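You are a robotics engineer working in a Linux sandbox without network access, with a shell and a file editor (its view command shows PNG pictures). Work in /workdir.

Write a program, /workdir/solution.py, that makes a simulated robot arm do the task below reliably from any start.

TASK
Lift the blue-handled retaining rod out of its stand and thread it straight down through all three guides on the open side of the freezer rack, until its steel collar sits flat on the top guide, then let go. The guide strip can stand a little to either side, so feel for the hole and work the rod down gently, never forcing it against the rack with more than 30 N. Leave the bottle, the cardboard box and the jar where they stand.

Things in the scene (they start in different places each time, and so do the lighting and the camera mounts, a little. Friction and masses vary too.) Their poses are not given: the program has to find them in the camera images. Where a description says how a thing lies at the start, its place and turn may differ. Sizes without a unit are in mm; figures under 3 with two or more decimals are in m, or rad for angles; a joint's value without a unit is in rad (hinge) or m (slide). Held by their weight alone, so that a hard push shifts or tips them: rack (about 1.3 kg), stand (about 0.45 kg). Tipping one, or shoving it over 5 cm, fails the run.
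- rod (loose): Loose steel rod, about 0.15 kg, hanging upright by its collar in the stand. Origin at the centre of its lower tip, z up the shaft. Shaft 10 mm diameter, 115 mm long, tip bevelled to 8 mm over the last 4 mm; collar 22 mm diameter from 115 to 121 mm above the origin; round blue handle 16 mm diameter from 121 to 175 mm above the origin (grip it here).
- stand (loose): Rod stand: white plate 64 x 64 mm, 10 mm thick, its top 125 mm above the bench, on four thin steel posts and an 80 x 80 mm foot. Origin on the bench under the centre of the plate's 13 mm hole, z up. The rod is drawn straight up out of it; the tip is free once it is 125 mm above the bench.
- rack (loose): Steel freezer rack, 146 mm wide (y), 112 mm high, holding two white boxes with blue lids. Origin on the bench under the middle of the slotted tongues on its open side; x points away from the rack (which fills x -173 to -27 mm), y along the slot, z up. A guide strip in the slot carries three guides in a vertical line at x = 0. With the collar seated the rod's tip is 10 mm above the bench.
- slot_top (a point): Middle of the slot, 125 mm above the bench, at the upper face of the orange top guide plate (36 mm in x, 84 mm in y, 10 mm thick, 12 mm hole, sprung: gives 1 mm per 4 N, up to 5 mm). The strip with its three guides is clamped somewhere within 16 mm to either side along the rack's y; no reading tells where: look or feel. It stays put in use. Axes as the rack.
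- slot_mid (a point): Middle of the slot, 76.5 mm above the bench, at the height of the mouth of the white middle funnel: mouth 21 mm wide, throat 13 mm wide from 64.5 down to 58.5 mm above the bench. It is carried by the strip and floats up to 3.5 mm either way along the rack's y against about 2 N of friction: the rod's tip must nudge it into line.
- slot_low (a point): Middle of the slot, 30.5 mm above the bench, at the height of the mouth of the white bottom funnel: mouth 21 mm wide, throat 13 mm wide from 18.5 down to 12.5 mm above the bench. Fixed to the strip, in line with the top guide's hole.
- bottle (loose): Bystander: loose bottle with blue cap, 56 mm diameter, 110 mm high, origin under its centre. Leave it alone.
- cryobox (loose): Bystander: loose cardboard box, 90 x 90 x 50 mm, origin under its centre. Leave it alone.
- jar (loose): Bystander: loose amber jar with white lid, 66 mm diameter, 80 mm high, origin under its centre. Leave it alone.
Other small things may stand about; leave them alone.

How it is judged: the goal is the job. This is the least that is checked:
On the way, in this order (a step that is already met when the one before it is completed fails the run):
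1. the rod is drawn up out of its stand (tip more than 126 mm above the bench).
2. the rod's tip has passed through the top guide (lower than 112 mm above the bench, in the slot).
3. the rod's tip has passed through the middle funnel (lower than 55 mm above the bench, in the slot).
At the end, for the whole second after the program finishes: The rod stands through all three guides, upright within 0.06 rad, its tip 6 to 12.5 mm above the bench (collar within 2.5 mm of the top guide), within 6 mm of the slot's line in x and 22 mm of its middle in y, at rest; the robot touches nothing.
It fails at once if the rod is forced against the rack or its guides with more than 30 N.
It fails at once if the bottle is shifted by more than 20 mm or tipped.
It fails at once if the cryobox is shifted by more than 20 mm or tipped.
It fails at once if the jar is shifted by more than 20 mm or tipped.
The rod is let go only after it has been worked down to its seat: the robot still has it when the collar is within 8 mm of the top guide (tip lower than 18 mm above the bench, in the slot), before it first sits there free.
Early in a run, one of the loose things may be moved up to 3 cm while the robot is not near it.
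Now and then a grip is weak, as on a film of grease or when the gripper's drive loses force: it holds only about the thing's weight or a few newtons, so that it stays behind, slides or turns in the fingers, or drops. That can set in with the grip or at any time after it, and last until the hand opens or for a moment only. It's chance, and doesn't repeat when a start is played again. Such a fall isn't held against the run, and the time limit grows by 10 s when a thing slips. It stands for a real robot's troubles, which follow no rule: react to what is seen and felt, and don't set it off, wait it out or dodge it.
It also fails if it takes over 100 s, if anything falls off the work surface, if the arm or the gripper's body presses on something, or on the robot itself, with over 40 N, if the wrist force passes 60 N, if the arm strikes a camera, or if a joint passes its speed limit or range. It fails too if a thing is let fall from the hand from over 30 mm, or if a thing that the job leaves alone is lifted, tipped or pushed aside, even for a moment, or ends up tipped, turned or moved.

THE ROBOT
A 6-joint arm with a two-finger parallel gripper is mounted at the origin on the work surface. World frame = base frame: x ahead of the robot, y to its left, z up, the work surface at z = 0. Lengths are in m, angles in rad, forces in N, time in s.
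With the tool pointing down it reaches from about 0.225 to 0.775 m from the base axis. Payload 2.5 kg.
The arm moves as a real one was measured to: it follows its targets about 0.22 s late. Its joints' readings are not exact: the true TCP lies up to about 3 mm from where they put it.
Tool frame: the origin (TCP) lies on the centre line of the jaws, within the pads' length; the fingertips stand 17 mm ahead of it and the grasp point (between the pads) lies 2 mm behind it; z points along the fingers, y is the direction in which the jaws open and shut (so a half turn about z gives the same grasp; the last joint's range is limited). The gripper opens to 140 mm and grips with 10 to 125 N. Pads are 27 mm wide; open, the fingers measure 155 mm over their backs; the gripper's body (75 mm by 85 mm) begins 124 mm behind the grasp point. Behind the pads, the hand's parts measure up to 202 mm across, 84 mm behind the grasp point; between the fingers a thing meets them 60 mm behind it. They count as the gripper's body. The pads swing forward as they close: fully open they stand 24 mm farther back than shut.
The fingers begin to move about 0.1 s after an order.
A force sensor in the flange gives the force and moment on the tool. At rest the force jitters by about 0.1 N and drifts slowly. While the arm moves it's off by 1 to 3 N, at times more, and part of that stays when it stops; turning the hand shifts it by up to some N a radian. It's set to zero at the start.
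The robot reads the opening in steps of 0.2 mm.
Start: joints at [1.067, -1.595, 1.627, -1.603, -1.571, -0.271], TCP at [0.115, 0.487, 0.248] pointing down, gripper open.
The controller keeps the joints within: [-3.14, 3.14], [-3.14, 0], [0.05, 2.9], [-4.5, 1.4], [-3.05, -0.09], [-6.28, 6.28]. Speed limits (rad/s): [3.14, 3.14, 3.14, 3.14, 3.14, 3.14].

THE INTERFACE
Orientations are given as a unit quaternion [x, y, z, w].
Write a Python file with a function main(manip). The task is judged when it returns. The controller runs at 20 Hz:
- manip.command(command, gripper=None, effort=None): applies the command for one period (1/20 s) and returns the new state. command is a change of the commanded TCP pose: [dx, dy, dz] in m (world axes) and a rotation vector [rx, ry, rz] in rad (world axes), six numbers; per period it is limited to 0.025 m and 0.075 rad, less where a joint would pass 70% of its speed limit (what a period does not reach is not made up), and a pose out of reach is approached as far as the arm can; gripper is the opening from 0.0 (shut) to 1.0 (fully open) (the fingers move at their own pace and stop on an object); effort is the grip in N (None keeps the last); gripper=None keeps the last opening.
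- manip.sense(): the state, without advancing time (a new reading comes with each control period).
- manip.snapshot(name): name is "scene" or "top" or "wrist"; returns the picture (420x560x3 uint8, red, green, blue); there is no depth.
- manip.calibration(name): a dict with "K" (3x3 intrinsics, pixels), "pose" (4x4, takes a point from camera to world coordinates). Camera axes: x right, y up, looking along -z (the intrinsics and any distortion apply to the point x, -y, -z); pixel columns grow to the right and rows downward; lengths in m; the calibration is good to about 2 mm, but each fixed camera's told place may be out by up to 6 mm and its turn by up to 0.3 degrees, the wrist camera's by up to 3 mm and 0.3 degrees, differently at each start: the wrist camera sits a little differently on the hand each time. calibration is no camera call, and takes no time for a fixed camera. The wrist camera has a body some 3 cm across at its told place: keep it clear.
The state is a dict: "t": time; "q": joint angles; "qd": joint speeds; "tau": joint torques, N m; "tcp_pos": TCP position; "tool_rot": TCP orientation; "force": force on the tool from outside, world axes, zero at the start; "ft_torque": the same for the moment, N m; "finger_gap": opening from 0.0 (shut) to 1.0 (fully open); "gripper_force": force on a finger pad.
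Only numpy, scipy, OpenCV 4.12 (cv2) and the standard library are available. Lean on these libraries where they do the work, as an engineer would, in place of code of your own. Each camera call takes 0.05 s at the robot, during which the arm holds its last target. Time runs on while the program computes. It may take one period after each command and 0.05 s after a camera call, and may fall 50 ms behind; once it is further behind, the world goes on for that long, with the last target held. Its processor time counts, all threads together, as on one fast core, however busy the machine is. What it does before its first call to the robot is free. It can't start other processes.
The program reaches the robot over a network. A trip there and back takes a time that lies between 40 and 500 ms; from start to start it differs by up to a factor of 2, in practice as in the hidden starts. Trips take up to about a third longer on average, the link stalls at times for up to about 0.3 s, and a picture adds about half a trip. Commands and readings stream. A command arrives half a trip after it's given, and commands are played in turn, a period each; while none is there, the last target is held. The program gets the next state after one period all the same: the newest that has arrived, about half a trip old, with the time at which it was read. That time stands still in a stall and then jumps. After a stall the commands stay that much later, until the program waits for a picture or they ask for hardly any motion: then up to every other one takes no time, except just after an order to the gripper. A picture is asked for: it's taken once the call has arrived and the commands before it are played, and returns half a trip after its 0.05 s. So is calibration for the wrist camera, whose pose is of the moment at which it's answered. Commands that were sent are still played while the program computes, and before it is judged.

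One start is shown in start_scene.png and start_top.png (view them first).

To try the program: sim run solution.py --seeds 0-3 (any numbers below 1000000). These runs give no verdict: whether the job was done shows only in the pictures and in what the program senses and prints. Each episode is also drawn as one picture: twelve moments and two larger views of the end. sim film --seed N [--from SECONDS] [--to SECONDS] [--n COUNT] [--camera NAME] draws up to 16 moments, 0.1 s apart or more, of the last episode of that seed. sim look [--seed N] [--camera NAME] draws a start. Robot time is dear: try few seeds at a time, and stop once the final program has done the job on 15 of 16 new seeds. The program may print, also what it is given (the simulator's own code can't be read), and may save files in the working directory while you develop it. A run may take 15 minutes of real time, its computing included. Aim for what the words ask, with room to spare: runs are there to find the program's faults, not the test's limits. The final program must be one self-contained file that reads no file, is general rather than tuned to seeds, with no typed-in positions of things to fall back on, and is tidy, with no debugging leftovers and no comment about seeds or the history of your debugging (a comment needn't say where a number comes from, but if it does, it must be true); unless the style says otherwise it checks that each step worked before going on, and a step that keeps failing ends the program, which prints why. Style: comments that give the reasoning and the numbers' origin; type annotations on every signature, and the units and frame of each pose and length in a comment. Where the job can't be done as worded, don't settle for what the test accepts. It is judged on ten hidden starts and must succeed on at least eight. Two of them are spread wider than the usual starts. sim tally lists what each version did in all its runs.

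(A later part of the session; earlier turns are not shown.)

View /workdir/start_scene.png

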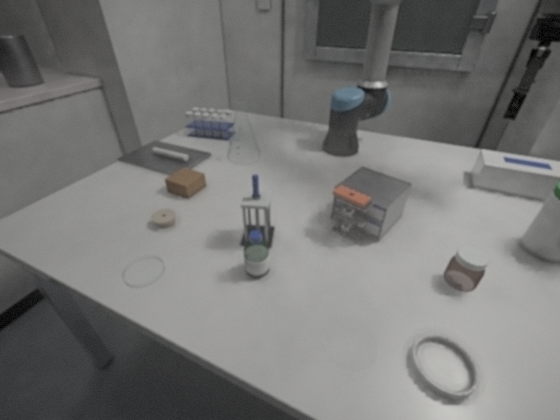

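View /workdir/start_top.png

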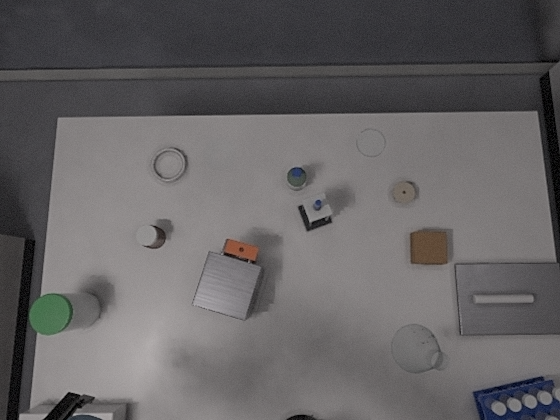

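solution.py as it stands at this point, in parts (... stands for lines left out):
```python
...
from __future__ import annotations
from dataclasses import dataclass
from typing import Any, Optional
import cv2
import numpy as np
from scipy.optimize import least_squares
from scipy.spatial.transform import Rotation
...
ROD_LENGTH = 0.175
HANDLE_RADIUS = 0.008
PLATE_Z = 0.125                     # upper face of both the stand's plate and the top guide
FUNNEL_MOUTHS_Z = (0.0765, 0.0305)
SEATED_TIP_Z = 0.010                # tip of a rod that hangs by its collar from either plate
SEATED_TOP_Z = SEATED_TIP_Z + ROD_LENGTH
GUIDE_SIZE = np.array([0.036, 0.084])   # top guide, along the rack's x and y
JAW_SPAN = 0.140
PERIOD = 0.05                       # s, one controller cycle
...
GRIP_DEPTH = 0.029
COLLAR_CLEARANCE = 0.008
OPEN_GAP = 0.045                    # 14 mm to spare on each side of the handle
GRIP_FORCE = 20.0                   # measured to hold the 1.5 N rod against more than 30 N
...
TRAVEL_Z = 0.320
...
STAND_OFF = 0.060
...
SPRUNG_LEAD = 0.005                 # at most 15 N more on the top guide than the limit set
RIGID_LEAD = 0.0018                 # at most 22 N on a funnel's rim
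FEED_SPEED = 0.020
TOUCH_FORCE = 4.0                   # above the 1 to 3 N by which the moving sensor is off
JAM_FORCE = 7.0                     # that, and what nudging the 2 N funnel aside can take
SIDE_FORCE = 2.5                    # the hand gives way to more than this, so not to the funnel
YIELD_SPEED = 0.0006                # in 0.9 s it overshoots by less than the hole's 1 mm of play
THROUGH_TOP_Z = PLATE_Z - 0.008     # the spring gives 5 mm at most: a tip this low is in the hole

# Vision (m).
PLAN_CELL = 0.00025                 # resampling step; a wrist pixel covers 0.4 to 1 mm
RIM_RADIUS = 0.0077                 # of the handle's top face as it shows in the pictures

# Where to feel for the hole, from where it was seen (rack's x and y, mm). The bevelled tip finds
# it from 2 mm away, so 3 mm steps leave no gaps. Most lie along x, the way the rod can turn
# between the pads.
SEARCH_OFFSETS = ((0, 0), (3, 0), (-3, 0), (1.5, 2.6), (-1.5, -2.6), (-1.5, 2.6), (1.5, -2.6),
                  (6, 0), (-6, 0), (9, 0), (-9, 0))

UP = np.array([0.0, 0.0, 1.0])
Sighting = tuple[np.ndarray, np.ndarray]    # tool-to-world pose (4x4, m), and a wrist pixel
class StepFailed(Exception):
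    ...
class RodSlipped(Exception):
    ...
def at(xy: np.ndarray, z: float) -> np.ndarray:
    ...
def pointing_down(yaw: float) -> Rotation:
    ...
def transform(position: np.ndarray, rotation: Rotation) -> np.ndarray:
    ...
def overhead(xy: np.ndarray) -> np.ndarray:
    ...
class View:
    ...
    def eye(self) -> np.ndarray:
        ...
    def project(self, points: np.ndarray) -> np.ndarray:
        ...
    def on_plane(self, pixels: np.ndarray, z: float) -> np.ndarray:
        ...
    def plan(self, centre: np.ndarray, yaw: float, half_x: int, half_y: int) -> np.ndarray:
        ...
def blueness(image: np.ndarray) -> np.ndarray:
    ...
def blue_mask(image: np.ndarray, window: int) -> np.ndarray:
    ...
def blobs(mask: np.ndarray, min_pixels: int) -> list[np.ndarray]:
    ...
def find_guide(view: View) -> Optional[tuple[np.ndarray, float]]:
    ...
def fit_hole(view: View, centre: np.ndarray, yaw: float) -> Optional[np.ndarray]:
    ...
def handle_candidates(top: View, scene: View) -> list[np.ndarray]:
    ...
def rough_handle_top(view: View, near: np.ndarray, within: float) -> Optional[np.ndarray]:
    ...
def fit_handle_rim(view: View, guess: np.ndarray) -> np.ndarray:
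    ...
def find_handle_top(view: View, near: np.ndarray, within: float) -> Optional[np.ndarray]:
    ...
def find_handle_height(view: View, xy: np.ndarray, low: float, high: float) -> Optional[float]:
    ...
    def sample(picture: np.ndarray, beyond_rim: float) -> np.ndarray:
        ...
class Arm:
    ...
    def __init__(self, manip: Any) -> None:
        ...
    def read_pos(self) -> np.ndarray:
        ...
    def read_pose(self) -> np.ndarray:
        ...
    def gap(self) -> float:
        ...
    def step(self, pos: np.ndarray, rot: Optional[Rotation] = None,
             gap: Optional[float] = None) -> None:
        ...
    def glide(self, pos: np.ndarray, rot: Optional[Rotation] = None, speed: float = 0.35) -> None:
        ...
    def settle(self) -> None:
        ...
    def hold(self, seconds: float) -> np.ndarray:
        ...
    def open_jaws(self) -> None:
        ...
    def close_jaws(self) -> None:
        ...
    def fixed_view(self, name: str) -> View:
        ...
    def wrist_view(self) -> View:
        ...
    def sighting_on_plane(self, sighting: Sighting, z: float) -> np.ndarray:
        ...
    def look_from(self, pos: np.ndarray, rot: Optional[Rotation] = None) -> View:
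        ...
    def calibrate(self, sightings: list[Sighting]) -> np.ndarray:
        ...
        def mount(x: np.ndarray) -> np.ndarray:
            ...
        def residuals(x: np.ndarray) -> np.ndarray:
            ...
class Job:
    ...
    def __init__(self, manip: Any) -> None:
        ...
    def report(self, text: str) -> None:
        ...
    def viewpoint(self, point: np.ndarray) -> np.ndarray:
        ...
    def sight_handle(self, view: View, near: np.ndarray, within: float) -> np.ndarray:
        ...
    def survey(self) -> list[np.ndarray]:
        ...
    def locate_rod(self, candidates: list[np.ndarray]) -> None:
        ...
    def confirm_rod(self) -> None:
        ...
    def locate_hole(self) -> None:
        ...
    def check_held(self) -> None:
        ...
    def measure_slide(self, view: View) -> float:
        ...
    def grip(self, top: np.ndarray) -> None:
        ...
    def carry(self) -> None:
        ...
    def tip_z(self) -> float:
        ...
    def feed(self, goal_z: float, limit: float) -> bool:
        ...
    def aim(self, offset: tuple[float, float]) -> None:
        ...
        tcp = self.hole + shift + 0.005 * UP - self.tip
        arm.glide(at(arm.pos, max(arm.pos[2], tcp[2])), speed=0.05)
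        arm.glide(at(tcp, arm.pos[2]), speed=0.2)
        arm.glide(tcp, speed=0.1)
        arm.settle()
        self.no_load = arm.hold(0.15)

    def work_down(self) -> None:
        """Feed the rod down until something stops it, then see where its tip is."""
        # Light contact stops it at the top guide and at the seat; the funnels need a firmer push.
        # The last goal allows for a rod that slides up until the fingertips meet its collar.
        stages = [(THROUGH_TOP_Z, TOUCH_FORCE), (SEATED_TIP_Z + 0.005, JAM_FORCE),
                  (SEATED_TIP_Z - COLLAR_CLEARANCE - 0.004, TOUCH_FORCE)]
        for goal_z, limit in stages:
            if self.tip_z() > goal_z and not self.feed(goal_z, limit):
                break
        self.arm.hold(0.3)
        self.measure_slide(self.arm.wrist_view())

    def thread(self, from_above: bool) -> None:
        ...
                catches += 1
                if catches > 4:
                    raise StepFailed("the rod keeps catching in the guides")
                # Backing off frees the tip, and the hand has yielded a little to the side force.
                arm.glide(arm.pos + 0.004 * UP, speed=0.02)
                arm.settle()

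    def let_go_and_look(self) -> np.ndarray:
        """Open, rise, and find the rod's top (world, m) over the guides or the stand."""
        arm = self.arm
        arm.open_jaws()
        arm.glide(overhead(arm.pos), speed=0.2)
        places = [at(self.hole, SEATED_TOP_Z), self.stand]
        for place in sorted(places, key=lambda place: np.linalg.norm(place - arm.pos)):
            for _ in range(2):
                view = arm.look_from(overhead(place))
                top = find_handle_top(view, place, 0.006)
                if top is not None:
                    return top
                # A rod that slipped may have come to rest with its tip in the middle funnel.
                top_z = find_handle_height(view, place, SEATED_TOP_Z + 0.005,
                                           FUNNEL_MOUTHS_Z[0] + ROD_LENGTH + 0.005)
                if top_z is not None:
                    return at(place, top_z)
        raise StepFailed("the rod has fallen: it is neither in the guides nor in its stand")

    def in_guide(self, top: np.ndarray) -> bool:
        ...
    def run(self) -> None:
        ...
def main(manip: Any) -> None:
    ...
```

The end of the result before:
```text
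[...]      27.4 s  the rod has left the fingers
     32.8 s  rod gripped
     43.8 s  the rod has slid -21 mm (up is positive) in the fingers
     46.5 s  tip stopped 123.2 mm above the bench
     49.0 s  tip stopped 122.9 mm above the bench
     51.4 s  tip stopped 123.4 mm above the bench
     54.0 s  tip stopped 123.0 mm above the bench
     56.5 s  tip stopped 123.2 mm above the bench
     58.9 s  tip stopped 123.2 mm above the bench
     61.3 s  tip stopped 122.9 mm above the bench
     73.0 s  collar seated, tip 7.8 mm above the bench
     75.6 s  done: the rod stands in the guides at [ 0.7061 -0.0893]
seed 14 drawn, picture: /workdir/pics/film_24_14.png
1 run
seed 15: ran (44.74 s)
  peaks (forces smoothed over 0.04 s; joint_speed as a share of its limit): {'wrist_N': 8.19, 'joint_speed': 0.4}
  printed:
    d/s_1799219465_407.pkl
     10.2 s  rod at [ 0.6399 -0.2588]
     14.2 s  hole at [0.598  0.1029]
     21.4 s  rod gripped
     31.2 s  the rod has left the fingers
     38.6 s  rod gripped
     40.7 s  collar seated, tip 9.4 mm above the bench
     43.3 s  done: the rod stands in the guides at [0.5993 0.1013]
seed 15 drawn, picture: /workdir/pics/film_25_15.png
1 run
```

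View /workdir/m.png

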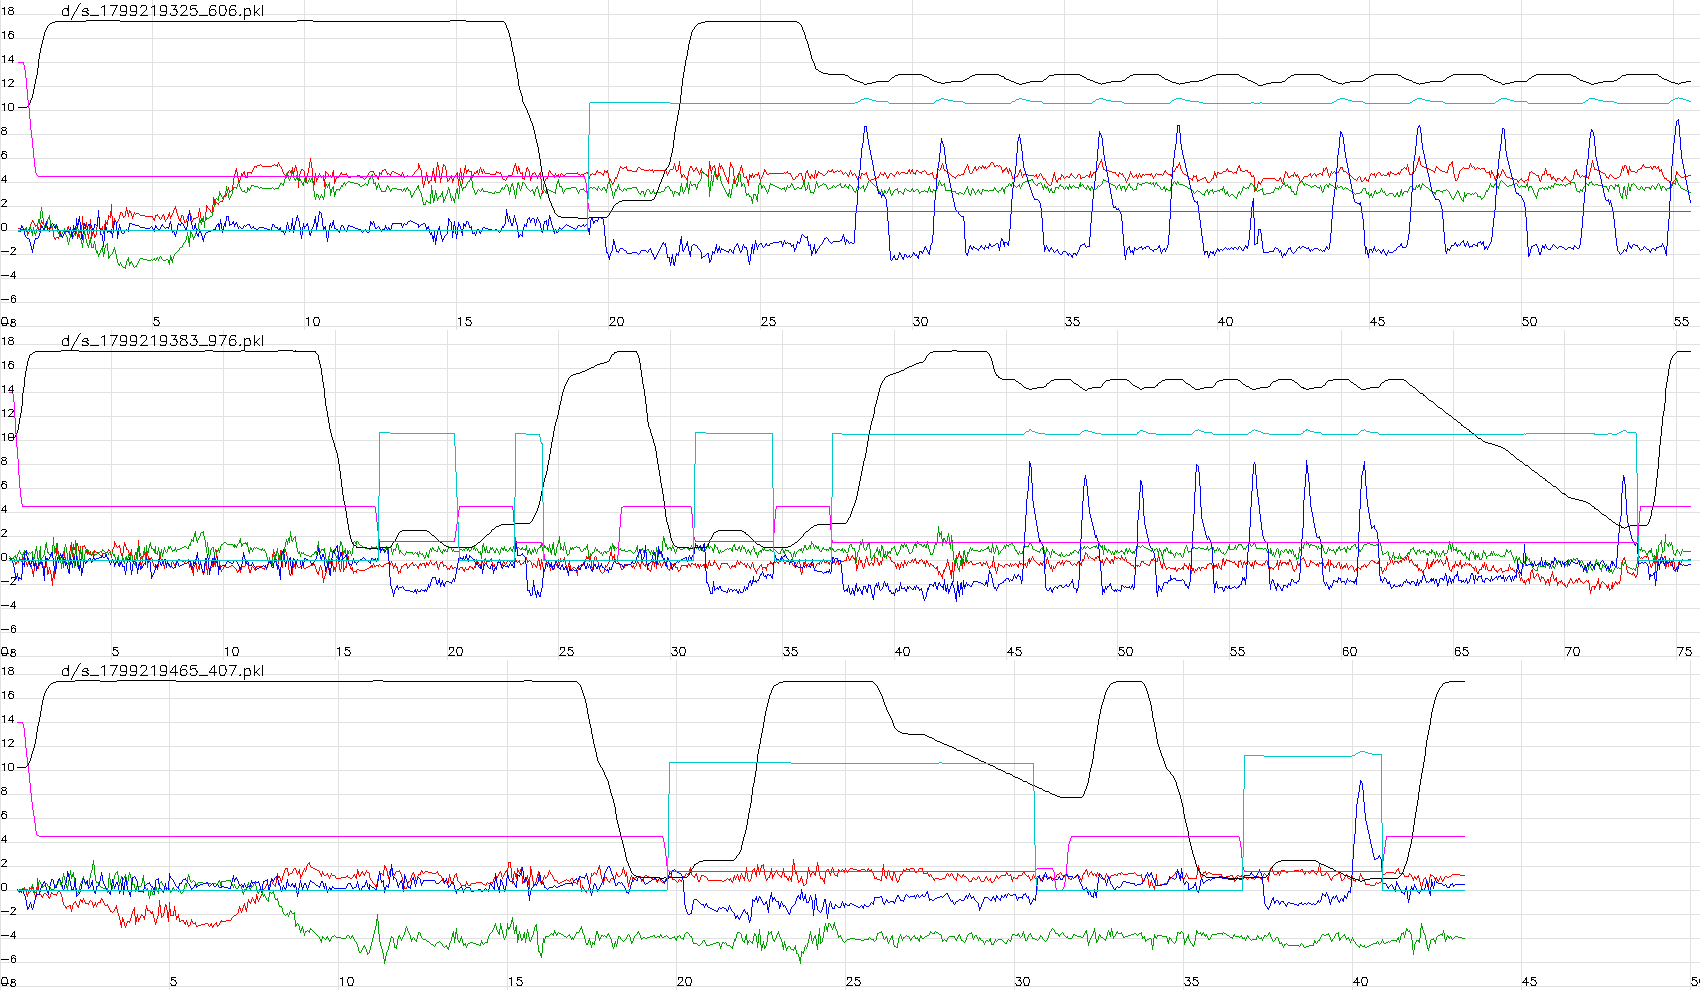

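```bash
cd /workdir; python3 - <<'E'
s=open('solution.py').read()
def rep(a,b):
    global s
    assert s.count(a)==1,a
    s=s.replace(a,b)
def between(a,b,new):
    global s
    i=s.index(a); j=s.index(b,i); s=s[:i]+new+s[j:]
between("# Where to feel","UP = np","""# Where to feel for the hole, from where it was seen (rack's x and y, mm). The 8 mm tip enters the
# 12 mm hole from 2 mm away, so a hexagonal grid of 3 mm leaves no gaps. It reaches farthest
# along x, the way the rod can turn between the pads.
SEARCH_OFFSETS = ((0, 0), (3, 0), (-3, 0), (1.5, 2.6), (-1.5, -2.6), (-1.5, 2.6), (1.5, -2.6),
                  (6, 0), (-6, 0), (4.5, 2.6), (-4.5, -2.6), (-4.5, 2.6), (4.5, -2.6),
                  (9, 0), (-9, 0))

""")
between("    def work_down","    def let_go_and_look",'''    def work_down(self) -> bool:
        """Feed the rod down until something stops it; returns whether it still presses there."""
        # Light contact stops it at the top guide and at the seat; the funnels need a firmer push.
        # The last goal allows for a rod that slides up until the fingertips meet its collar.
        stages = [(THROUGH_TOP_Z, TOUCH_FORCE), (SEATED_TIP_Z + 0.005, JAM_FORCE),
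                  (SEATED_TIP_Z - COLLAR_CLEARANCE - 0.004, TOUCH_FORCE)]
        for goal_z, limit in stages:
            if self.tip_z() > goal_z and not self.feed(goal_z, limit):
                break
        self.arm.hold(0.3)
        self.measure_slide(self.arm.wrist_view())
        return bool(self.arm.hold(0.1)[2] - self.no_load[2] > TOUCH_FORCE / 2)

    def thread(self, from_above: bool) -> None:
        """Work the rod through the guides until its collar presses on the top one."""
        arm = self.arm
        offsets = list(SEARCH_OFFSETS)
        catches = 0
        if from_above:
            self.aim(offsets.pop(0))
        while catches < 6:
            pressing, tip_z = self.work_down(), self.tip_z()
            # The lowest place where the tip could catch is the bottom throat, 8.5 mm higher.
            if tip_z < SEATED_TIP_Z + (0.004 if pressing else 0.001):
                self.report(f"collar seated, tip {tip_z * 1000:.1f} mm above the bench")
                return
            self.report(f"tip stopped {tip_z * 1000:.1f} mm above the bench")
            if not pressing:                    # the bevel has slid off an edge: carry on
                catches += 1
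            elif tip_z <= THROUGH_TOP_Z:        # backing off frees it from the funnel's wall
                catches += 1
                arm.glide(arm.pos + 0.004 * UP, speed=0.02)
                arm.settle()
            elif offsets:                       # on the top guide, beside the hole
                self.aim(offsets.pop(0))
            else:
                raise StepFailed("the tip does not find the top guide's hole")
        raise StepFailed("the rod keeps catching in the guides")

''')
open('solution.py','w').write(s)
E
cat > inj_d.py <<'E'
# program believes stand and rack were elsewhere (as if both moved late)
_h=Job.confirm_rod
def _cr(self):
    self.stand=self.stand+[.015,-.02,0]; _h(self)
Job.confirm_rod=_cr
_c=Job.carry
def _carry(self):
    self.hole=self.hole+[-.02,.015,0]; _c(self)
Job.carry=_carry
E
mv d/s_* old; i=16; for k in a d; do i=$((i+1)); cat solution.py dbg_tail.py inj_$k.py > dbg_$k.py; sim run dbg_$k.py --seeds $i-$i; done; cat solution.py; awk 'length>100' solution.py
```

```text
seed 17: ran (44.12 s)
  peaks (forces smoothed over 0.04 s; joint_speed as a share of its limit): {'wrist_N': 8.3, 'joint_speed': 0.44}
  printed:
    d/s_1799219537_739.pkl
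      8.8 s  rod at [ 0.5263 -0.0204]
     11.8 s  hole at [0.5633 0.1355]
     18.3 s  rod gripped
     24.6 s  tip stopped 123.7 mm above the bench
     27.0 s  tip stopped 123.9 mm above the bench
     29.8 s  tip stopped 122.9 mm above the bench
     40.1 s  collar seated, tip 8.9 mm above the bench
     42.7 s  done: the rod stands in the guides at [0.5614 0.1349]
seed 17 drawn, picture: /workdir/pics/film_26_17.png
1 run
seed 18: ran (48.93 s)
  peaks (forces smoothed over 0.04 s; joint_speed as a share of its limit): {'wrist_N': 16.92, 'joint_speed': 0.42}
  printed:
    d/s_1799219578_302.pkl
      9.0 s  rod at [0.6719 0.1241]
     12.3 s  hole at [ 0.5967 -0.0748]
     14.2 s  the stand is not where it was
     21.9 s  rod at [0.672 0.124]
     26.5 s  rod gripped
     34.4 s  tip stopped 108.4 mm above the bench
     44.9 s  collar seated, tip 8.9 mm above the bench
     47.5 s  done: the rod stands in the guides at [ 0.5766 -0.0596]
seed 18 drawn, picture: /workdir/pics/film_27_18.png
1 run
"""Thread the retaining rod from its stand through the three guides of the freezer rack.

1. The fixed cameras find the handle and the orange top guide to about a centimetre.
2. The wrist camera sees the handle from three hand poses. That fixes both the handle and the
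   camera's own mounting error, which can exceed the 2 mm by which the tip may miss the hole.
   It also finds the top guide's hole.
3. The rod is gripped, lifted a little to test the grip, drawn out and carried to the rack, where
   one more picture shows whether it has slid in the fingers or the rack has moved.
4. The rod is worked down by feel until the collar presses on the sprung guide, and let go.

A rod that slips back into its stand or into the guides is gripped again. One that falls over
on the bench is left there, and the program says so.

Units are m, rad, N and s. Positions are in the world (base) frame unless a comment names
another frame; heights are z above the bench.
"""
from __future__ import annotations

from dataclasses import dataclass
from typing import Any, Optional

import cv2
import numpy as np
from scipy.optimize import least_squares
from scipy.spatial.transform import Rotation

# From the task description (lengths and heights in m).
ROD_LENGTH = 0.175
HANDLE_RADIUS = 0.008
PLATE_Z = 0.125                     # upper face of both the stand's plate and the top guide
FUNNEL_MOUTHS_Z = (0.0765, 0.0305)
SEATED_TIP_Z = 0.010                # tip of a rod that hangs by its collar from either plate
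SEATED_TOP_Z = SEATED_TIP_Z + ROD_LENGTH
GUIDE_SIZE = np.array([0.036, 0.084])   # top guide, along the rack's x and y
JAW_SPAN = 0.140
PERIOD = 0.05                       # s, one controller cycle

# The grip (m, N). The fingertips stand 17 mm ahead of the TCP and the handle is 54 mm long, so
# a TCP 29 mm below its top puts 46 mm of it between the pads and clears the collar by 8 mm.
GRIP_DEPTH = 0.029
COLLAR_CLEARANCE = 0.008
OPEN_GAP = 0.045                    # 14 mm to spare on each side of the handle
GRIP_FORCE = 20.0                   # measured to hold the 1.5 N rod against more than 30 N

# Travel (m). At this TCP height the tip clears both plates by 49 mm, which is more than the
# rod can slide while it is still between the pads.
TRAVEL_Z = 0.320
# Looking from this far back along the tool's x puts the wrist camera (74 mm off the tool's
# axis) nearly overhead, so that no side faces show and the rod in the hand hides nothing.
STAND_OFF = 0.060

# Working the rod down (m, m/s, N). News of a contact can take 0.9 s to act on the arm, so force
# is bounded by how far the command may lead the last position read. The arm's stiffness was
# measured as 12 N/mm; in series with the top guide's 4 N/mm spring that makes 3 N/mm.
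SPRUNG_LEAD = 0.005                 # at most 15 N more on the top guide than the limit set
RIGID_LEAD = 0.0018                 # at most 22 N on a funnel's rim
FEED_SPEED = 0.020
TOUCH_FORCE = 4.0                   # above the 1 to 3 N by which the moving sensor is off
JAM_FORCE = 7.0                     # that, and what nudging the 2 N funnel aside can take
SIDE_FORCE = 2.5                    # the hand gives way to more than this, so not to the funnel
YIELD_SPEED = 0.0006                # in 0.9 s it overshoots by less than the hole's 1 mm of play
THROUGH_TOP_Z = PLATE_Z - 0.008     # the spring gives 5 mm at most: a tip this low is in the hole

# Vision (m).
PLAN_CELL = 0.00025                 # resampling step; a wrist pixel covers 0.4 to 1 mm
RIM_RADIUS = 0.0077                 # of the handle's top face as it shows in the pictures

# Where to feel for the hole, from where it was seen (rack's x and y, mm). The 8 mm tip enters the
# 12 mm hole from 2 mm away, so a hexagonal grid of 3 mm leaves no gaps. It reaches farthest
# along x, the way the rod can turn between the pads.
SEARCH_OFFSETS = ((0, 0), (3, 0), (-3, 0), (1.5, 2.6), (-1.5, -2.6), (-1.5, 2.6), (1.5, -2.6),
                  (6, 0), (-6, 0), (4.5, 2.6), (-4.5, -2.6), (-4.5, 2.6), (4.5, -2.6),
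                  (9, 0), (-9, 0))

UP = np.array([0.0, 0.0, 1.0])

Sighting = tuple[np.ndarray, np.ndarray]    # tool-to-world pose (4x4, m), and a wrist pixel


class StepFailed(Exception):
    """A step could not be completed; the message says why."""


class RodSlipped(Exception):
    """The grip did not hold, so the rod has to be found and gripped again."""


def at(xy: np.ndarray, z: float) -> np.ndarray:
    """The world point (m) above xy at height z."""
    return np.array([xy[0], xy[1], z])


def pointing_down(yaw: float) -> Rotation:
    """Tool orientation (world) with z straight down and x turned by yaw from the world's x."""
    return Rotation.from_euler("xz", [np.pi, yaw])


def transform(position: np.ndarray, rotation: Rotation) -> np.ndarray:
    """The 4x4 pose with this position (m) and rotation, in the frame they are given in."""
    pose = np.eye(4)
    pose[:3, :3], pose[:3, 3] = rotation.as_matrix(), position
    return pose


def overhead(xy: np.ndarray) -> np.ndarray:
    """The TCP position (world, m) for travel above xy, lower where the arm is nearly straight."""
    # The reach shrinks with height: 0.775 m from the base axis is out of reach at TRAVEL_Z.
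    return at(xy, TRAVEL_Z - max(0.0, np.hypot(xy[0], xy[1]) - 0.74))


# ---------------------------------------------------------------------------------- vision

@dataclass
class View:
    """A picture, its intrinsics (pixels) and its camera-to-world pose (4x4, m)."""

    image: np.ndarray
    K: np.ndarray
    pose: np.ndarray

    @property
    def eye(self) -> np.ndarray:
        """The camera's position (world, m)."""
        return self.pose[:3, 3]

    def project(self, points: np.ndarray) -> np.ndarray:
        """Pixels (column, row) of world points (..., 3)."""
        local = (points - self.eye) @ self.pose[:3, :3] * [1, -1, -1]
        return (local @ self.K.T)[..., :2] / local[..., 2:]

    def on_plane(self, pixels: np.ndarray, z: float) -> np.ndarray:
        """World points (m) where the rays of pixels (..., 2) meet the level plane at height z."""
        flat = (pixels - self.K[:2, 2]) / np.diag(self.K)[:2]
        rays = np.stack([flat[..., 0], -flat[..., 1], -np.ones(flat.shape[:-1])], -1)
        rays = rays @ self.pose[:3, :3].T
        return self.eye + rays * (z - self.eye[2]) / rays[..., 2:]

    def plan(self, centre: np.ndarray, yaw: float, half_x: int, half_y: int) -> np.ndarray:
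        """The level plane through centre (world, m), resampled in square cells of PLAN_CELL.

        Columns run along the direction yaw; the centre is at column half_x, row half_y.
        """
        x, y = np.meshgrid(np.arange(-half_x, half_x + 1), np.arange(-half_y, half_y + 1))
        turn = Rotation.from_euler("z", yaw).as_matrix()
        points = centre + PLAN_CELL * np.stack([x, y], -1) @ turn[:, :2].T
        pixels = self.project(points).astype(np.float32)
        return cv2.remap(self.image.astype(np.float32), pixels, None, cv2.INTER_CUBIC)


def blueness(image: np.ndarray) -> np.ndarray:
    """Blue's excess over red and green as a share of blue, which shading changes little."""
    rgb = cv2.GaussianBlur(image.astype(np.float32), (0, 0), 0.8)
    return (rgb[..., 2] - rgb[..., :2].mean(axis=2)) / (rgb[..., 2] + 20.0)   # 20 damps noise


def blue_mask(image: np.ndarray, window: int) -> np.ndarray:
    """Where the picture is at least half as blue as the bluest spot in a window (pixels) around.

    Glare can wash the handle's blueness out from 0.5 to 0.13, so no fixed threshold would do.
    """
    blue = blueness(image)
    peak = cv2.dilate(blue, np.ones((window, window)))
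    return ((blue > peak / 2) & (peak > 0.1)).astype(np.uint8)


def blobs(mask: np.ndarray, min_pixels: int) -> list[np.ndarray]:
    """The pixels (n x 2: column, row) of each connected patch of the mask."""
    count, labels, stats, _ = cv2.connectedComponentsWithStats(mask.astype(np.uint8))
    return [np.argwhere(labels == k)[:, ::-1].astype(float) for k in range(1, count)
            if stats[k, cv2.CC_STAT_AREA] >= min_pixels]


def find_guide(view: View) -> Optional[tuple[np.ndarray, float]]:
    """Rough centre (world, m) and yaw of the top guide: the orange patch of the right size."""
    hsv = cv2.cvtColor(cv2.GaussianBlur(view.image, (0, 0), 0.8), cv2.COLOR_RGB2HSV)
    # The cardboard box has nearly the same colour, but its outline misfits by some 50 mm.
    best, best_misfit = None, 0.025
    # The plate's saturation is about 130, less in glare: the outline that fits best decides.
    masks = [cv2.inRange(hsv, (0, saturation, 40), (22, 255, 255)) for saturation in (60, 85)]
    for pixels in (pixels for mask in masks for pixels in blobs(mask, 150)):
        points = view.on_plane(pixels, PLATE_Z)[:, :2].astype(np.float32)
        centre, size, degrees = cv2.minAreaRect(points)
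        if size[0] > size[1]:
            size, degrees = size[::-1], degrees + 90
        misfit = np.abs(size - GUIDE_SIZE).sum()
        if misfit < best_misfit:
            # The plate looks the same after a half turn: take the x that leads from the robot.
            best, best_misfit = (at(centre, PLATE_Z), np.radians((degrees + 90) % 180 - 90)), misfit
    return best


def fit_hole(view: View, centre: np.ndarray, yaw: float) -> Optional[np.ndarray]:
    """The hole (world, m) of a top guide that lies within 3 mm of centre, in a wrist picture.

    It is taken as the middle of the plate's edges, which are steadier than the hole's own rim,
    through which the funnels show.
    """
    half = np.round(GUIDE_SIZE / 2 / PLAN_CELL).astype(int)
    reach = 14                                  # cells searched on each side of an edge
    patch = view.plan(centre, yaw, half[0] + reach, half[1] + reach)
    orange = patch[..., 0] - patch[..., 2]
    inner = slice(3 * reach, -3 * reach)        # keeps clear of the corners
    shifts = []
    for profile in (orange[inner].mean(axis=0), orange[:, inner].mean(axis=1)):
        slope = np.abs(np.gradient(profile))
        for window in (slope[:2 * reach + 1], slope[-2 * reach - 1:]):
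            weights = np.maximum(window - 0.3 * window.max(), 0.0)
            shifts.append(np.average(np.arange(-reach, reach + 1), weights=weights) * PLAN_CELL)
    shifts = np.reshape(shifts, (2, 2))         # per axis: the lower and the upper edge
    if np.abs(np.diff(shifts)).max() > 0.003:   # wrong size: partly hidden, or something else
        return None
    return centre + Rotation.from_euler("z", yaw).apply(at(shifts.mean(axis=1), 0.0))


def handle_candidates(top: View, scene: View) -> list[np.ndarray]:
    """Likely places (world xy, m) of the upright handle, the likeliest first.

    From above it is a blue dot much like the bottle's cap. From the side it alone is blue all
    the way from 140 to 180 mm above the bench.
    """
    side = cv2.dilate(blueness(scene.image), np.ones((5, 7)))   # slack for the cameras' errors
    found = []
    for pixels in blobs(blue_mask(top.image, 11), 6):
        if len(pixels) < 120:                                   # the handle covers about 40
            xy = top.on_plane(pixels.mean(axis=0), SEATED_TOP_Z - 0.01)[:2]
            spots = scene.project(np.array([[at(xy, z) for z in (0.14, 0.16, 0.18)]]))
            score = cv2.remap(side, spots.astype(np.float32), None, cv2.INTER_NEAREST).min()
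            if 0.225 < np.hypot(*xy) < 0.80:                    # about the arm's reach
                found.append((score, xy))
    return [xy for _, xy in sorted(found, key=lambda item: -item[0])]


def rough_handle_top(view: View, near: np.ndarray, within: float) -> Optional[np.ndarray]:
    """The top face's centre (world, m), to a millimetre or two, if it lies at near's height."""
    mask = cv2.morphologyEx(blue_mask(view.image, 61), cv2.MORPH_OPEN, np.ones((5, 5)))
    best = None
    for pixels in blobs(mask, 60):
        # An upright handle leans away from the camera in the picture: its top is the far end.
        points = view.on_plane(pixels, near[2])
        away = at(points.mean(axis=0) - view.eye, 0.0)
        away /= np.linalg.norm(away)
        along = points @ away
        half_disc = points[along > along.max() - HANDLE_RADIUS]
        width = np.ptp(half_disc @ np.cross(UP, away))
        # A half disc's centroid lies 4 / (3 pi) of the radius from its centre.
        centre = half_disc.mean(axis=0) - away * HANDLE_RADIUS * 4 / (3 * np.pi)
        # The bottle's cap comes out about 25 mm wide.
        if 0.009 < width < 0.022 and np.linalg.norm(centre - near) < within:
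            best, within = centre, np.linalg.norm(centre - near)
    return best


def fit_handle_rim(view: View, guess: np.ndarray) -> np.ndarray:
    """The top face's centre (world, m) at guess's height: the circle with the clearest edge."""
    radii = (RIM_RADIUS + np.linspace(-0.0006, 0.0006, 13)) / PLAN_CELL
    reach, zoom = 14, 5                                      # cells searched; sub-cell steps
    half = int(radii[-1]) + reach + 8
    patch = cv2.GaussianBlur(view.plan(guess, 0.0, half, half), (0, 0), 1.2)
    d_y, d_x = np.gradient(patch, axis=(0, 1))
    votes = np.zeros((len(radii), 2 * reach + 1, 2 * reach + 1), np.float32)
    for angle in np.linspace(0, 2 * np.pi, 48, endpoint=False):
        cos, sin = np.cos(angle), np.sin(angle)
        # The root keeps one strong stretch of edge from outvoting a faint but whole circle.
        edge = np.sqrt(np.linalg.norm(d_x * cos + d_y * sin, axis=2)).astype(np.float32)
        for vote, radius in zip(votes, radii):
            vote += cv2.getRectSubPix(edge, vote.shape, (half + radius * cos, half + radius * sin))
    best = votes[np.argmax(votes.max(axis=(1, 2)))]
    peak = cv2.minMaxLoc(cv2.resize(best, None, fx=zoom, fy=zoom, interpolation=cv2.INTER_CUBIC))[3]
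< truncated lines 297-462 >
... the stated 3 mm and 0.3 degrees,
            # the former widened for the arm's own error in height.
            return np.r_[np.ravel(misses) / 0.2, x[2:5] / 0.002, x[5:] / 0.0026]

        fit = least_squares(residuals, np.r_[sightings[-1][0][:2, 3], np.zeros(6)], x_scale=1e-3)
        if np.abs(fit.fun).max() > 5.0:
            raise StepFailed("the pictures of the handle do not agree")
        self.mount = mount(fit.x)
        return at(fit.x, SEATED_TOP_Z)


# ------------------------------------------------------------------------------------ job

class Job:
    """The steps of the task, and what has been learnt about the scene so far."""

    def __init__(self, manip: Any) -> None:
        self.arm = Arm(manip)
        self.stand = np.zeros(3)        # top of the rod as it hangs in the stand (world, m)
        self.hole = np.zeros(3)         # the top guide's hole (world, m)
        self.guide_yaw = 0.0            # of the rack's x (world)
        self.yaw = 0.0                  # of the tool's x while working (world)
        self.sightings: list[Sighting] = []     # of the rod's top in the stand
        self.hole_sighting: Optional[Sighting] = None
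        self.tip = np.zeros(3)          # from the TCP to the held rod's tip (world axes, m)
        self.no_load = np.zeros(3)      # force read with the rod hanging free (world, N)

    def report(self, text: str) -> None:
        """Print a line of progress."""
        print(f"{self.arm.state['t']:5.1f} s  {text}")

    def viewpoint(self, point: np.ndarray) -> np.ndarray:
        """The TCP position (world, m) from which the wrist camera looks down on point."""
        return overhead(point[:2] - STAND_OFF * np.array([np.cos(self.yaw), np.sin(self.yaw)]))

    def sight_handle(self, view: View, near: np.ndarray, within: float) -> np.ndarray:
        """Find the hanging rod's top (world, m) and keep the sighting for the calibration."""
        top = find_handle_top(view, near, within)
        if top is None:
            raise StepFailed("the wrist camera does not find the handle")
        self.sightings.append((self.arm.read_pose, view.project(top)))
        return top

    def survey(self) -> list[np.ndarray]:
        """Find the top guide roughly; returns likely places of the handle (world xy, m)."""
        for _ in range(3):
            top, scene = self.arm.fixed_view("top"), self.arm.fixed_view("scene")
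            guide, candidates = find_guide(top), handle_candidates(top, scene)
            if guide is not None and candidates:
                # With the jaws along the slot, the pads take the funnel's side force squarely.
                self.hole, self.yaw = guide
                return candidates
        raise StepFailed("the fixed cameras do not find the guide and the handle")

    def locate_rod(self, candidates: list[np.ndarray]) -> None:
        """Find the rod near one of these places (world xy, m) and calibrate the wrist camera."""
        arm = self.arm
        # The likeliest place gets a second try, in case the stand moved between two pictures.
        for xy in candidates[:1] + candidates[:3]:
            self.sightings = []
            try:
                # A turn of 2.4 rad between the pictures does nearly as well as a half turn.
                view = arm.look_from(overhead(xy), pointing_down(self.yaw + 2.4))
                # The stand may have been moved by 3 cm, and the fixed cameras err by 1 cm or so.
                seen = self.sight_handle(view, at(xy, SEATED_TOP_Z), 0.055)
                view = arm.look_from(self.viewpoint(seen), pointing_down(self.yaw))
                self.sight_handle(view, seen, 0.02)
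                self.stand = arm.calibrate(self.sightings)
                self.report(f"rod at {self.stand[:2].round(4)}")
                return
            except StepFailed as failure:
                self.report(str(failure))
        raise StepFailed("the rod is not found in its stand")

    def confirm_rod(self) -> None:
        """Make sure that the stand has not been moved, or a finger could land on the handle."""
        view = self.arm.look_from(self.viewpoint(self.stand))
        top = find_handle_top(view, self.stand, 0.01)
        if top is None or np.linalg.norm(top - self.stand) > 0.001:
            self.report("the stand is not where it was")
            self.locate_rod([self.stand[:2]])

    def locate_hole(self) -> None:
        """Find the top guide's hole from overhead."""
        for _ in range(3):
            view = self.arm.look_from(self.viewpoint(self.hole))
            guide = find_guide(view)
            hole = None if guide is None else fit_hole(view, *guide)
            if hole is None:
                continue
            moved, self.hole, self.guide_yaw = np.linalg.norm(hole - self.hole), hole, guide[1]
            if moved < 0.015:                   # from farther off, a side face shifts an edge
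                self.hole_sighting = (self.arm.read_pose, view.project(hole))
                self.report(f"hole at {hole[:2].round(4)}")
                return
        raise StepFailed("the wrist camera does not find the top guide")

    def check_held(self) -> None:
        """Raise RodSlipped if the fingers have closed on nothing."""
        if self.arm.gap < HANDLE_RADIUS:
            raise RodSlipped("the rod has left the fingers")

    def measure_slide(self, view: View) -> float:
        """Update where the tip is from a wrist picture; returns how far the rod slid down (m)."""
        self.check_held()
        tcp = self.arm.read_pos
        # The top lies between the fingertips and where it is when they meet the collar.
        top_z = find_handle_height(view, tcp, tcp[2] - 0.02,
                                   tcp[2] + GRIP_DEPTH + COLLAR_CLEARANCE + 0.005)
        if top_z is None:                       # the fingers still hold it, so go on by feel
            self.report("the handle is not seen between the fingers")
            return 0.0
        slide = tcp[2] + self.tip[2] + ROD_LENGTH - top_z
        if abs(slide) < 0.0025:                 # a rod that has not slid reads within about 1 mm
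            return 0.0
        self.tip = self.tip - slide * UP
        self.report(f"the rod has slid {-slide * 1000:+.0f} mm (up is positive) in the fingers")
        return slide

    def grip(self, top: np.ndarray) -> None:
        """Grip the rod that hangs with its top here (world, m), and test the grip."""
        arm = self.arm
        arm.glide(top + 0.06 * UP)              # fingertips 43 mm above the handle
        arm.glide(top - GRIP_DEPTH * UP, speed=0.15)
        arm.settle()
        view = arm.wrist_view()
        if len(self.sightings) < 3:
            self.sight_handle(view, top, 0.008)
            top = self.stand = arm.calibrate(self.sightings)
            self.hole = arm.sighting_on_plane(self.hole_sighting, PLATE_Z)
        else:
            top = find_handle_top(view, top, 0.008)
            if top is None:
                raise StepFailed("the handle is not between the open fingers")
        arm.glide(top - GRIP_DEPTH * UP, speed=0.02)
        arm.close_jaws()
        self.check_held()
        self.tip = (GRIP_DEPTH - ROD_LENGTH) * UP
        # After a short lift a weak grip shows while the rod can still only settle back.
        lift = 0.015
        slide = self.measure_slide(arm.look_from(arm.pos + lift * UP))
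        if slide:
            arm.glide(arm.pos - np.clip(lift - slide - 0.003, 0.0, lift) * UP, speed=0.02)
            raise RodSlipped("the grip does not hold")
        self.no_load = arm.hold(0.2)
        self.report("rod gripped")

    def carry(self) -> None:
        """Draw the rod out of the stand, take it to the rack and find the hole."""
        arm = self.arm
        arm.glide(overhead(arm.pos), speed=0.2)
        arm.hold(0.25)                          # the arm lags by 0.22 s: the tip must be out first
        self.check_held()
        view = arm.look_from(overhead(self.hole))
        self.measure_slide(view)
        hole = fit_hole(view, self.hole, self.guide_yaw)
        if hole is None or np.linalg.norm(hole - self.hole) > 0.002:
            self.report("the rack is not where it was")
            self.locate_hole()

    def tip_z(self) -> float:
        """The tip's height (m) at the last reading."""
        return self.arm.read_pos[2] + self.tip[2]

    def feed(self, goal_z: float, limit: float) -> bool:
        """Lower the tip to goal_z (m). Stops and returns False if that takes over limit (N)."""
        arm = self.arm
        for _ in range(int(30 / PERIOD)):
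            self.check_held()
            force, tip_z = arm.state["force"] - self.no_load, self.tip_z()
            if force[2] > limit:
                arm.step(at(arm.pos, arm.read_pos[2]))          # takes back the lead
                return False
            if tip_z < goal_z:
                return True
            lowest = tip_z - SPRUNG_LEAD
            for mouth in FUNNEL_MOUTHS_Z:                       # heights are good to about 2 mm
                if tip_z > mouth - 0.002:
                    lowest = max(lowest, min(tip_z, mouth + 0.002) - RIGID_LEAD)
            target = arm.pos - np.clip(arm.pos[2] + self.tip[2] - lowest, 0, FEED_SPEED * PERIOD) * UP
            side = np.linalg.norm(force[:2])
            if side > SIDE_FORCE and tip_z < PLATE_Z:
                target[:2] += force[:2] / side * YIELD_SPEED * PERIOD
            arm.step(target)
        raise StepFailed("the arm makes no headway")

    def aim(self, offset: tuple[float, float]) -> None:
        """Bring the tip to 5 mm above the hole, shifted by offset (rack's x and y, mm)."""
        arm = self.arm
        shift = Rotation.from_euler("z", self.guide_yaw).apply([offset[0], offset[1], 0.0]) / 1000
        tcp = self.hole + shift + 0.005 * UP - self.tip
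        arm.glide(at(arm.pos, max(arm.pos[2], tcp[2])), speed=0.05)
        arm.glide(at(tcp, arm.pos[2]), speed=0.2)
        arm.glide(tcp, speed=0.1)
        arm.settle()
        self.no_load = arm.hold(0.15)

    def work_down(self) -> bool:
        """Feed the rod down until something stops it; returns whether it still presses there."""
        # Light contact stops it at the top guide and at the seat; the funnels need a firmer push.
        # The last goal allows for a rod that slides up until the fingertips meet its collar.
        stages = [(THROUGH_TOP_Z, TOUCH_FORCE), (SEATED_TIP_Z + 0.005, JAM_FORCE),
                  (SEATED_TIP_Z - COLLAR_CLEARANCE - 0.004, TOUCH_FORCE)]
        for goal_z, limit in stages:
            if self.tip_z() > goal_z and not self.feed(goal_z, limit):
                break
        self.arm.hold(0.3)
        self.measure_slide(self.arm.wrist_view())
        return bool(self.arm.hold(0.1)[2] - self.no_load[2] > TOUCH_FORCE / 2)

    def thread(self, from_above: bool) -> None:
        """Work the rod through the guides until its collar presses on the top one."""
        arm = self.arm
        offsets = list(SEARCH_OFFSETS)
        catches = 0
        if from_above:
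            self.aim(offsets.pop(0))
        while catches < 6:
            pressing, tip_z = self.work_down(), self.tip_z()
            # The lowest place where the tip could catch is the bottom throat, 8.5 mm higher.
            if tip_z < SEATED_TIP_Z + (0.004 if pressing else 0.001):
                self.report(f"collar seated, tip {tip_z * 1000:.1f} mm above the bench")
                return
            self.report(f"tip stopped {tip_z * 1000:.1f} mm above the bench")
            if not pressing:                    # the bevel has slid off an edge: carry on
                catches += 1
            elif tip_z <= THROUGH_TOP_Z:        # backing off frees it from the funnel's wall
                catches += 1
                arm.glide(arm.pos + 0.004 * UP, speed=0.02)
                arm.settle()
            elif offsets:                       # on the top guide, beside the hole
                self.aim(offsets.pop(0))
            else:
                raise StepFailed("the tip does not find the top guide's hole")
        raise StepFailed("the rod keeps catching in the guides")

    def let_go_and_look(self) -> np.ndarray:
        """Open, rise, and find the rod's top (world, m) over the guides or the stand."""
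        arm = self.arm
        arm.open_jaws()
        arm.glide(overhead(arm.pos), speed=0.2)
        places = [at(self.hole, SEATED_TOP_Z), self.stand]
        for place in sorted(places, key=lambda place: np.linalg.norm(place - arm.pos)):
            for _ in range(2):
                view = arm.look_from(overhead(place))
                top = find_handle_top(view, place, 0.006)
                if top is not None:
                    return top
                # A rod that slipped may have come to rest with its tip in the middle funnel.
                top_z = find_handle_height(view, place, SEATED_TOP_Z + 0.005,
                                           FUNNEL_MOUTHS_Z[0] + ROD_LENGTH + 0.005)
                if top_z is not None:
                    return at(place, top_z)
        raise StepFailed("the rod has fallen: it is neither in the guides nor in its stand")

    def in_guide(self, top: np.ndarray) -> bool:
        """Whether a rod with its top here (world, m) is in the rack rather than the stand."""
        return bool(np.linalg.norm((top - self.hole)[:2]) < np.linalg.norm((top - self.stand)[:2]))

    def run(self) -> None:
        """Do the job, gripping the rod anew whenever it slips."""
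        candidates = self.survey()
        self.arm.step(self.arm.pos, gap=OPEN_GAP)
        self.arm.glide(overhead(self.arm.pos))
        self.locate_rod(candidates)
        self.locate_hole()
        self.confirm_rod()
        top = self.stand
        for _ in range(6):
            seated = False
            try:
                # A rod that slipped into the guides is also gripped, raised and seated by hand.
                from_stand = not self.in_guide(top)
                self.grip(top)
                if from_stand:
                    self.carry()
                self.thread(from_above=from_stand)
                seated = True
            except RodSlipped as slip:
                self.report(str(slip))
            top = self.let_go_and_look()
            if seated and self.in_guide(top) and top[2] < SEATED_TOP_Z + 0.002:
                self.report(f"done: the rod stands in the guides at {top[:2].round(4)}")
                return
        raise StepFailed("the rod keeps slipping")


def main(manip: Any) -> None:
    """Run the job; a step that keeps failing ends it with the reason."""
    job = Job(manip)
    try:
        job.run()
    except StepFailed as failure:
        job.report(f"stopped: {failure}")
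            misses = [View(np.empty(0), self.K, tool @ mount(x)).project(at(x, SEATED_TOP_Z)) - pixel
            target = arm.pos - np.clip(arm.pos[2] + self.tip[2] - lowest, 0, FEED_SPEED * PERIOD) * UP
```

View /workdir/pics/film_27_18.png

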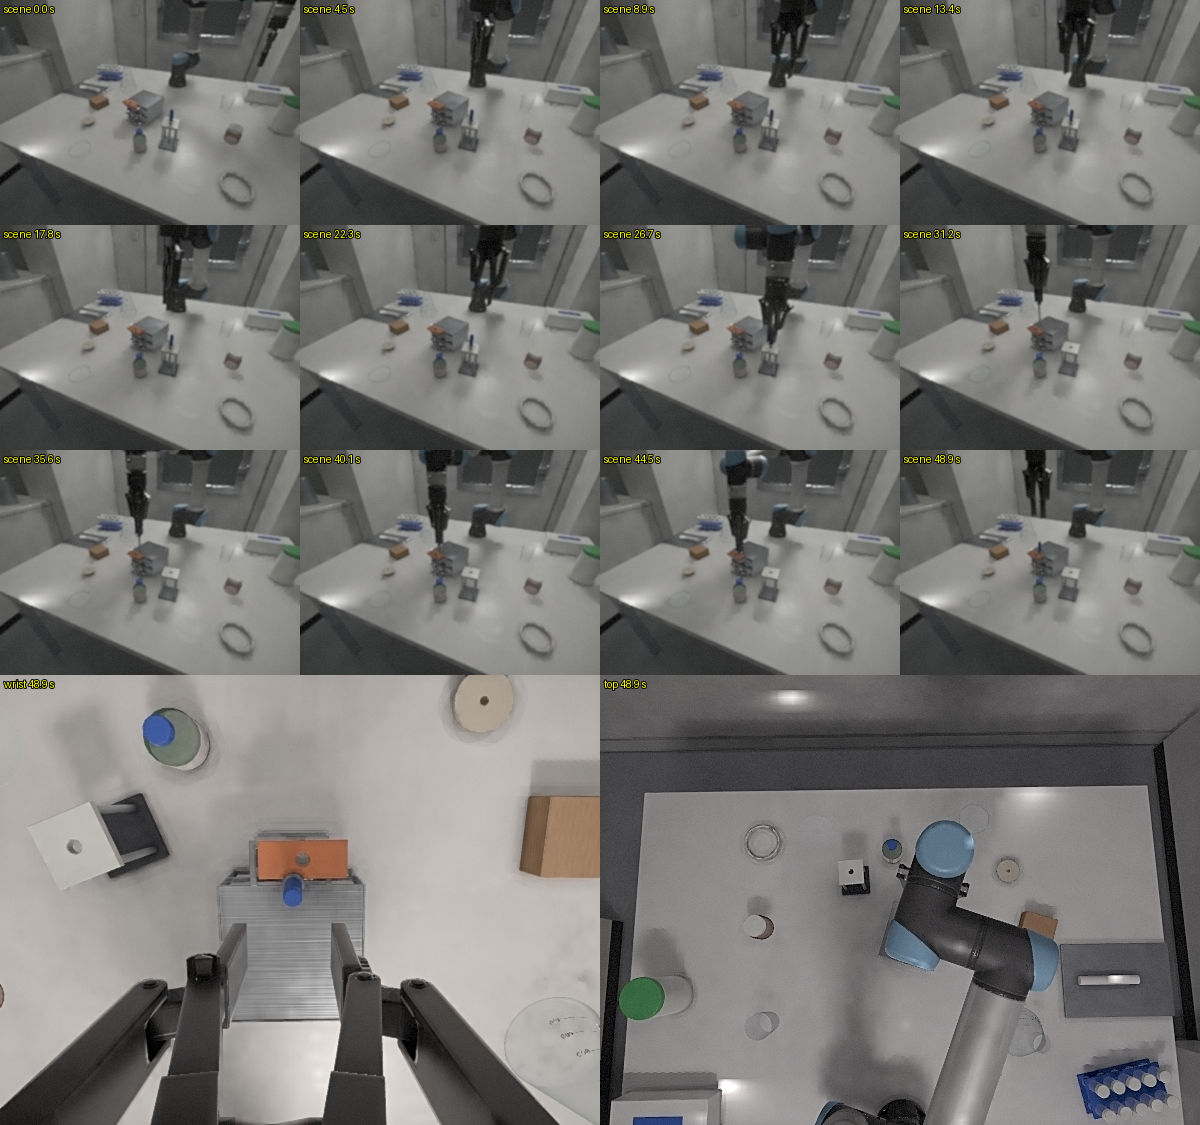

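```bash
cd /workdir; python3 - <<'E'
s=open('solution.py').read()
def rep(a,b):
    global s
    assert s.count(a)==1,a
    s=s.replace(a,b)
def between(a,b,new):
    global s
    i=s.index(a); j=s.index(b,i); s=s[:i]+new+s[j:]
rep('''    """The hole (world, m) of a top guide that lies within 3 mm of centre, in a wrist picture.
''','''    """The top guide's hole (world, m) in a wrist picture, or None unless it is near centre.
''')
between("        slope = np.abs(np.gradient(profile))","    shifts = np.reshape",'''        # Each window runs from outside the plate inwards.
        for inwards, window in ((1, profile[:2 * reach + 1]), (-1, profile[::-1][:2 * reach + 1])):
            if window[-1] - window[0] < max(10.0, 0.4 * np.median(orange)):
                return None                     # no step from grey to orange
            slope = np.gradient(window)
            weights = np.maximum(slope - 0.3 * slope.max(), 0.0)
            cells = np.average(np.arange(-reach, reach + 1), weights=weights)
            shifts.append(inwards * cells * PLAN_CELL)
''')
rep("reach = 14                                  # cells searched on each side of an edge","reach = 16                                  # cells (4 mm) searched on each side of an edge")
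between("        view = arm.wrist_view()\n        if len(self.sightings)","        arm.close_jaws()",'''        top = self.refine_top(arm.wrist_view(), top)
        arm.glide(top - GRIP_DEPTH * UP, speed=0.02)
''')
rep('''    def grip(self''','''    def refine_top(self, view: View, top: np.ndarray) -> np.ndarray:
        """The rod's top (world, m) from between the open fingers, or top if that view fails.

        The first such close view also settles the camera's height, which shifts the hole a little.
        """
        try:
            seen = self.sight_handle(view, top, 0.008)
            if len(self.sightings) > 3 or self.in_guide(top):
                return seen
            self.stand = self.arm.calibrate(self.sightings)
        except StepFailed as failure:
            self.report(f"{failure}; going by the view from above")
            return top
        self.hole = self.arm.sighting_on_plane(self.hole_sighting, PLATE_Z)
        return self.stand

    def grip(self''')
rep('''                arm.glide(arm.pos + 0.004 * UP, speed=0.02)
                arm.settle()
''','''                arm.glide(arm.pos + 0.004 * UP, speed=0.02)
                arm.hold(1.0)
''')
rep('''                self.report(f"done: the rod stands in the guides at {top[:2].round(4)}")
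                return
''','''                self.confirm_centred(top)
                self.report(f"done: the rod stands in the guides at {top[:2].round(4)}")
                return
''')
rep('''    def run(self)''','''    def confirm_centred(self, top: np.ndarray) -> None:
        """Make sure that the rod with its top here (world, m) stands in the top guide's middle."""
        for _ in range(3):
            if fit_hole(self.arm.wrist_view(), at(top, PLATE_Z), self.guide_yaw) is not None:
                return
        raise StepFailed("the rod is not seen in the middle of the top guide")

    def run(self)''')
rep('''            misses = [View(np.empty(0), self.K, tool @ mount(x)).project(at(x, SEATED_TOP_Z)) - pixel
''','''            top = at(x, SEATED_TOP_Z)
            misses = [View(np.empty(0), self.K, tool @ mount(x)).project(top) - pixel
''')
rep('''            target = arm.pos - np.clip(arm.pos[2] + self.tip[2] - lowest, 0, FEED_SPEED * PERIOD) * UP
''','''            room = arm.pos[2] + self.tip[2] - lowest
            target = arm.pos - np.clip(room, 0.0, FEED_SPEED * PERIOD) * UP
''')
rep("    # The reach shrinks with height: 0.775 m from the base axis is out of reach at TRAVEL_Z.","    # The reach shrinks with height, so towards the stated 0.775 m the hand travels lower.")
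rep('''News of a contact can take 0.9 s to act on the arm, so force
# is bounded by how far the command may lead the last position read. The arm's stiffness was
# measured as 12 N/mm; in series with the top guide's 4 N/mm spring that makes 3 N/mm.''','''With the slowest link and the arm's own lag, a contact takes
# 0.9 s to stop the arm, so force is bounded by how far the command may lead the last position
# read. The arm's stiffness was measured as 12 N/mm; in series with the top guide's 4 N/mm spring
# that makes 3 N/mm.''')
rep('"""Draw the rod out of the stand, take it to the rack and find the hole."""','"""Draw the rod out of the stand and take it above the hole; check both once more."""')
rep('''        """Raise RodSlipped if''','''        """Raise RodSlipped if''')
rep('''        self.hole_sighting: Optional[Sighting] = None
''','''        self.hole_sighting: Optional[Sighting] = None   # to redo the hole after recalibrating
''')
rep("# of the rod's top in the stand","# of the rod's top; the first three calibrate")
open('solution.py','w').write(s)
E
cat > t5.py <<'E'
from solution import *
import pickle,glob
np.set_printoptions(precision=2,suppress=True); rng=np.random.default_rng(0); bad=tot=0
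for f in sorted(glob.glob('old/s_*_*')+glob.glob('d/s_*')):
    P=pickle.load(open(f,'rb'))[1]; W=[(View(**v),s) for n,v,s in P if n=='wrist']
    pre=[]
    for V,s in W:
        if s['finger_gap']<.15: break
        g=find_guide(V)
        if g and np.linalg.norm((g[0]-V.eye)[:2])<.04: pre.append((fit_hole(V,*g),g[1]))
    H,yaw=pre[-1]; o=[]
    for V,s in W:
        if s['tcp_pos'][2]>.3 and np.linalg.norm((s['tcp_pos']-H)[:2])<.03:
            h=fit_hole(V,H,yaw); o.append(None if h is None else ((h-H)[:2]*1e3).round(1).tolist())
            for k in range(60):
                a=rng.uniform(0,6.28); d=rng.uniform(3,32)/1e3; G=H+d*np.array([np.cos(a),np.sin(a),0]); h=fit_hole(V,G,yaw); tot+=1
                bad+= h is not None and np.linalg.norm(h-G)<.002
    print(f,[p[0] is not None for p in pre],o)
print('false accepts',bad,tot)
# cap width
for f in sorted(glob.glob('old/s_*_*'))[:6]:
    V=View(**pickle.load(open(f,'rb'))[1][2][1]); print([np.array(cv2.minAreaRect(V.on_plane(p,.185)[:,:2].astype('f'))[1])*1e3 for p in blobs(blue_mask(V.image,61),60)])
E
python3 t5.py; awk 'length>100' solution.py; python3 -m pyflakes solution.py 2>&1 | head
```

```text
d/s_1799219537_739.pkl [True, True] [[-0.4, 0.3], [-0.0, -0.7]]
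d/s_1799219578_302.pkl [True, True] [[-0.1, -0.4], [0.0, -0.4]]
old/s_1799219026_202.pkl [True, True] [[-0.2, -0.4], [-0.0, -0.3]]
old/s_1799219026_873.pkl [True, True] [[0.1, -0.6], [0.3, -0.7]]
old/s_1799219026_888.pkl [True, True] [[-0.1, -0.6], [0.1, -0.7]]
old/s_1799219026_891.pkl [True] [[-0.1, -0.4], [0.1, -0.4]]
old/s_1799219063_117.pkl [True, True] [[-0.1, -0.4], [0.3, -0.3]]
old/s_1799219063_982.pkl [True, True] []
old/s_1799219068_645.pkl [True, True] [[-0.4, -0.4], [-0.2, -0.6]]
old/s_1799219072_997.pkl [True] [[-0.2, -0.4], [0.1, -0.4]]
old/s_1799219325_606.pkl [True, True] [[-0.3, -0.1]]
old/s_1799219383_976.pkl [True, True] [[-0.0, -0.4], [-0.1, -0.4]]
old/s_1799219465_407.pkl [True, True] [[-0.4, -0.4], [0.7, -0.8], [0.7, -0.8]]
false accepts 0 1440
[array([14.01, 16.03]), array([20.08, 23.76])]
[array([ 4.89, 14.88]), array([13.77, 15.88])]
[array([14.78, 16.1 ]), array([19.99, 25.81])]
[array([13.74, 15.79])]
[array([13.76, 14.96])]
[array([13.73, 14.86]), array([19.14, 27.26])]
```

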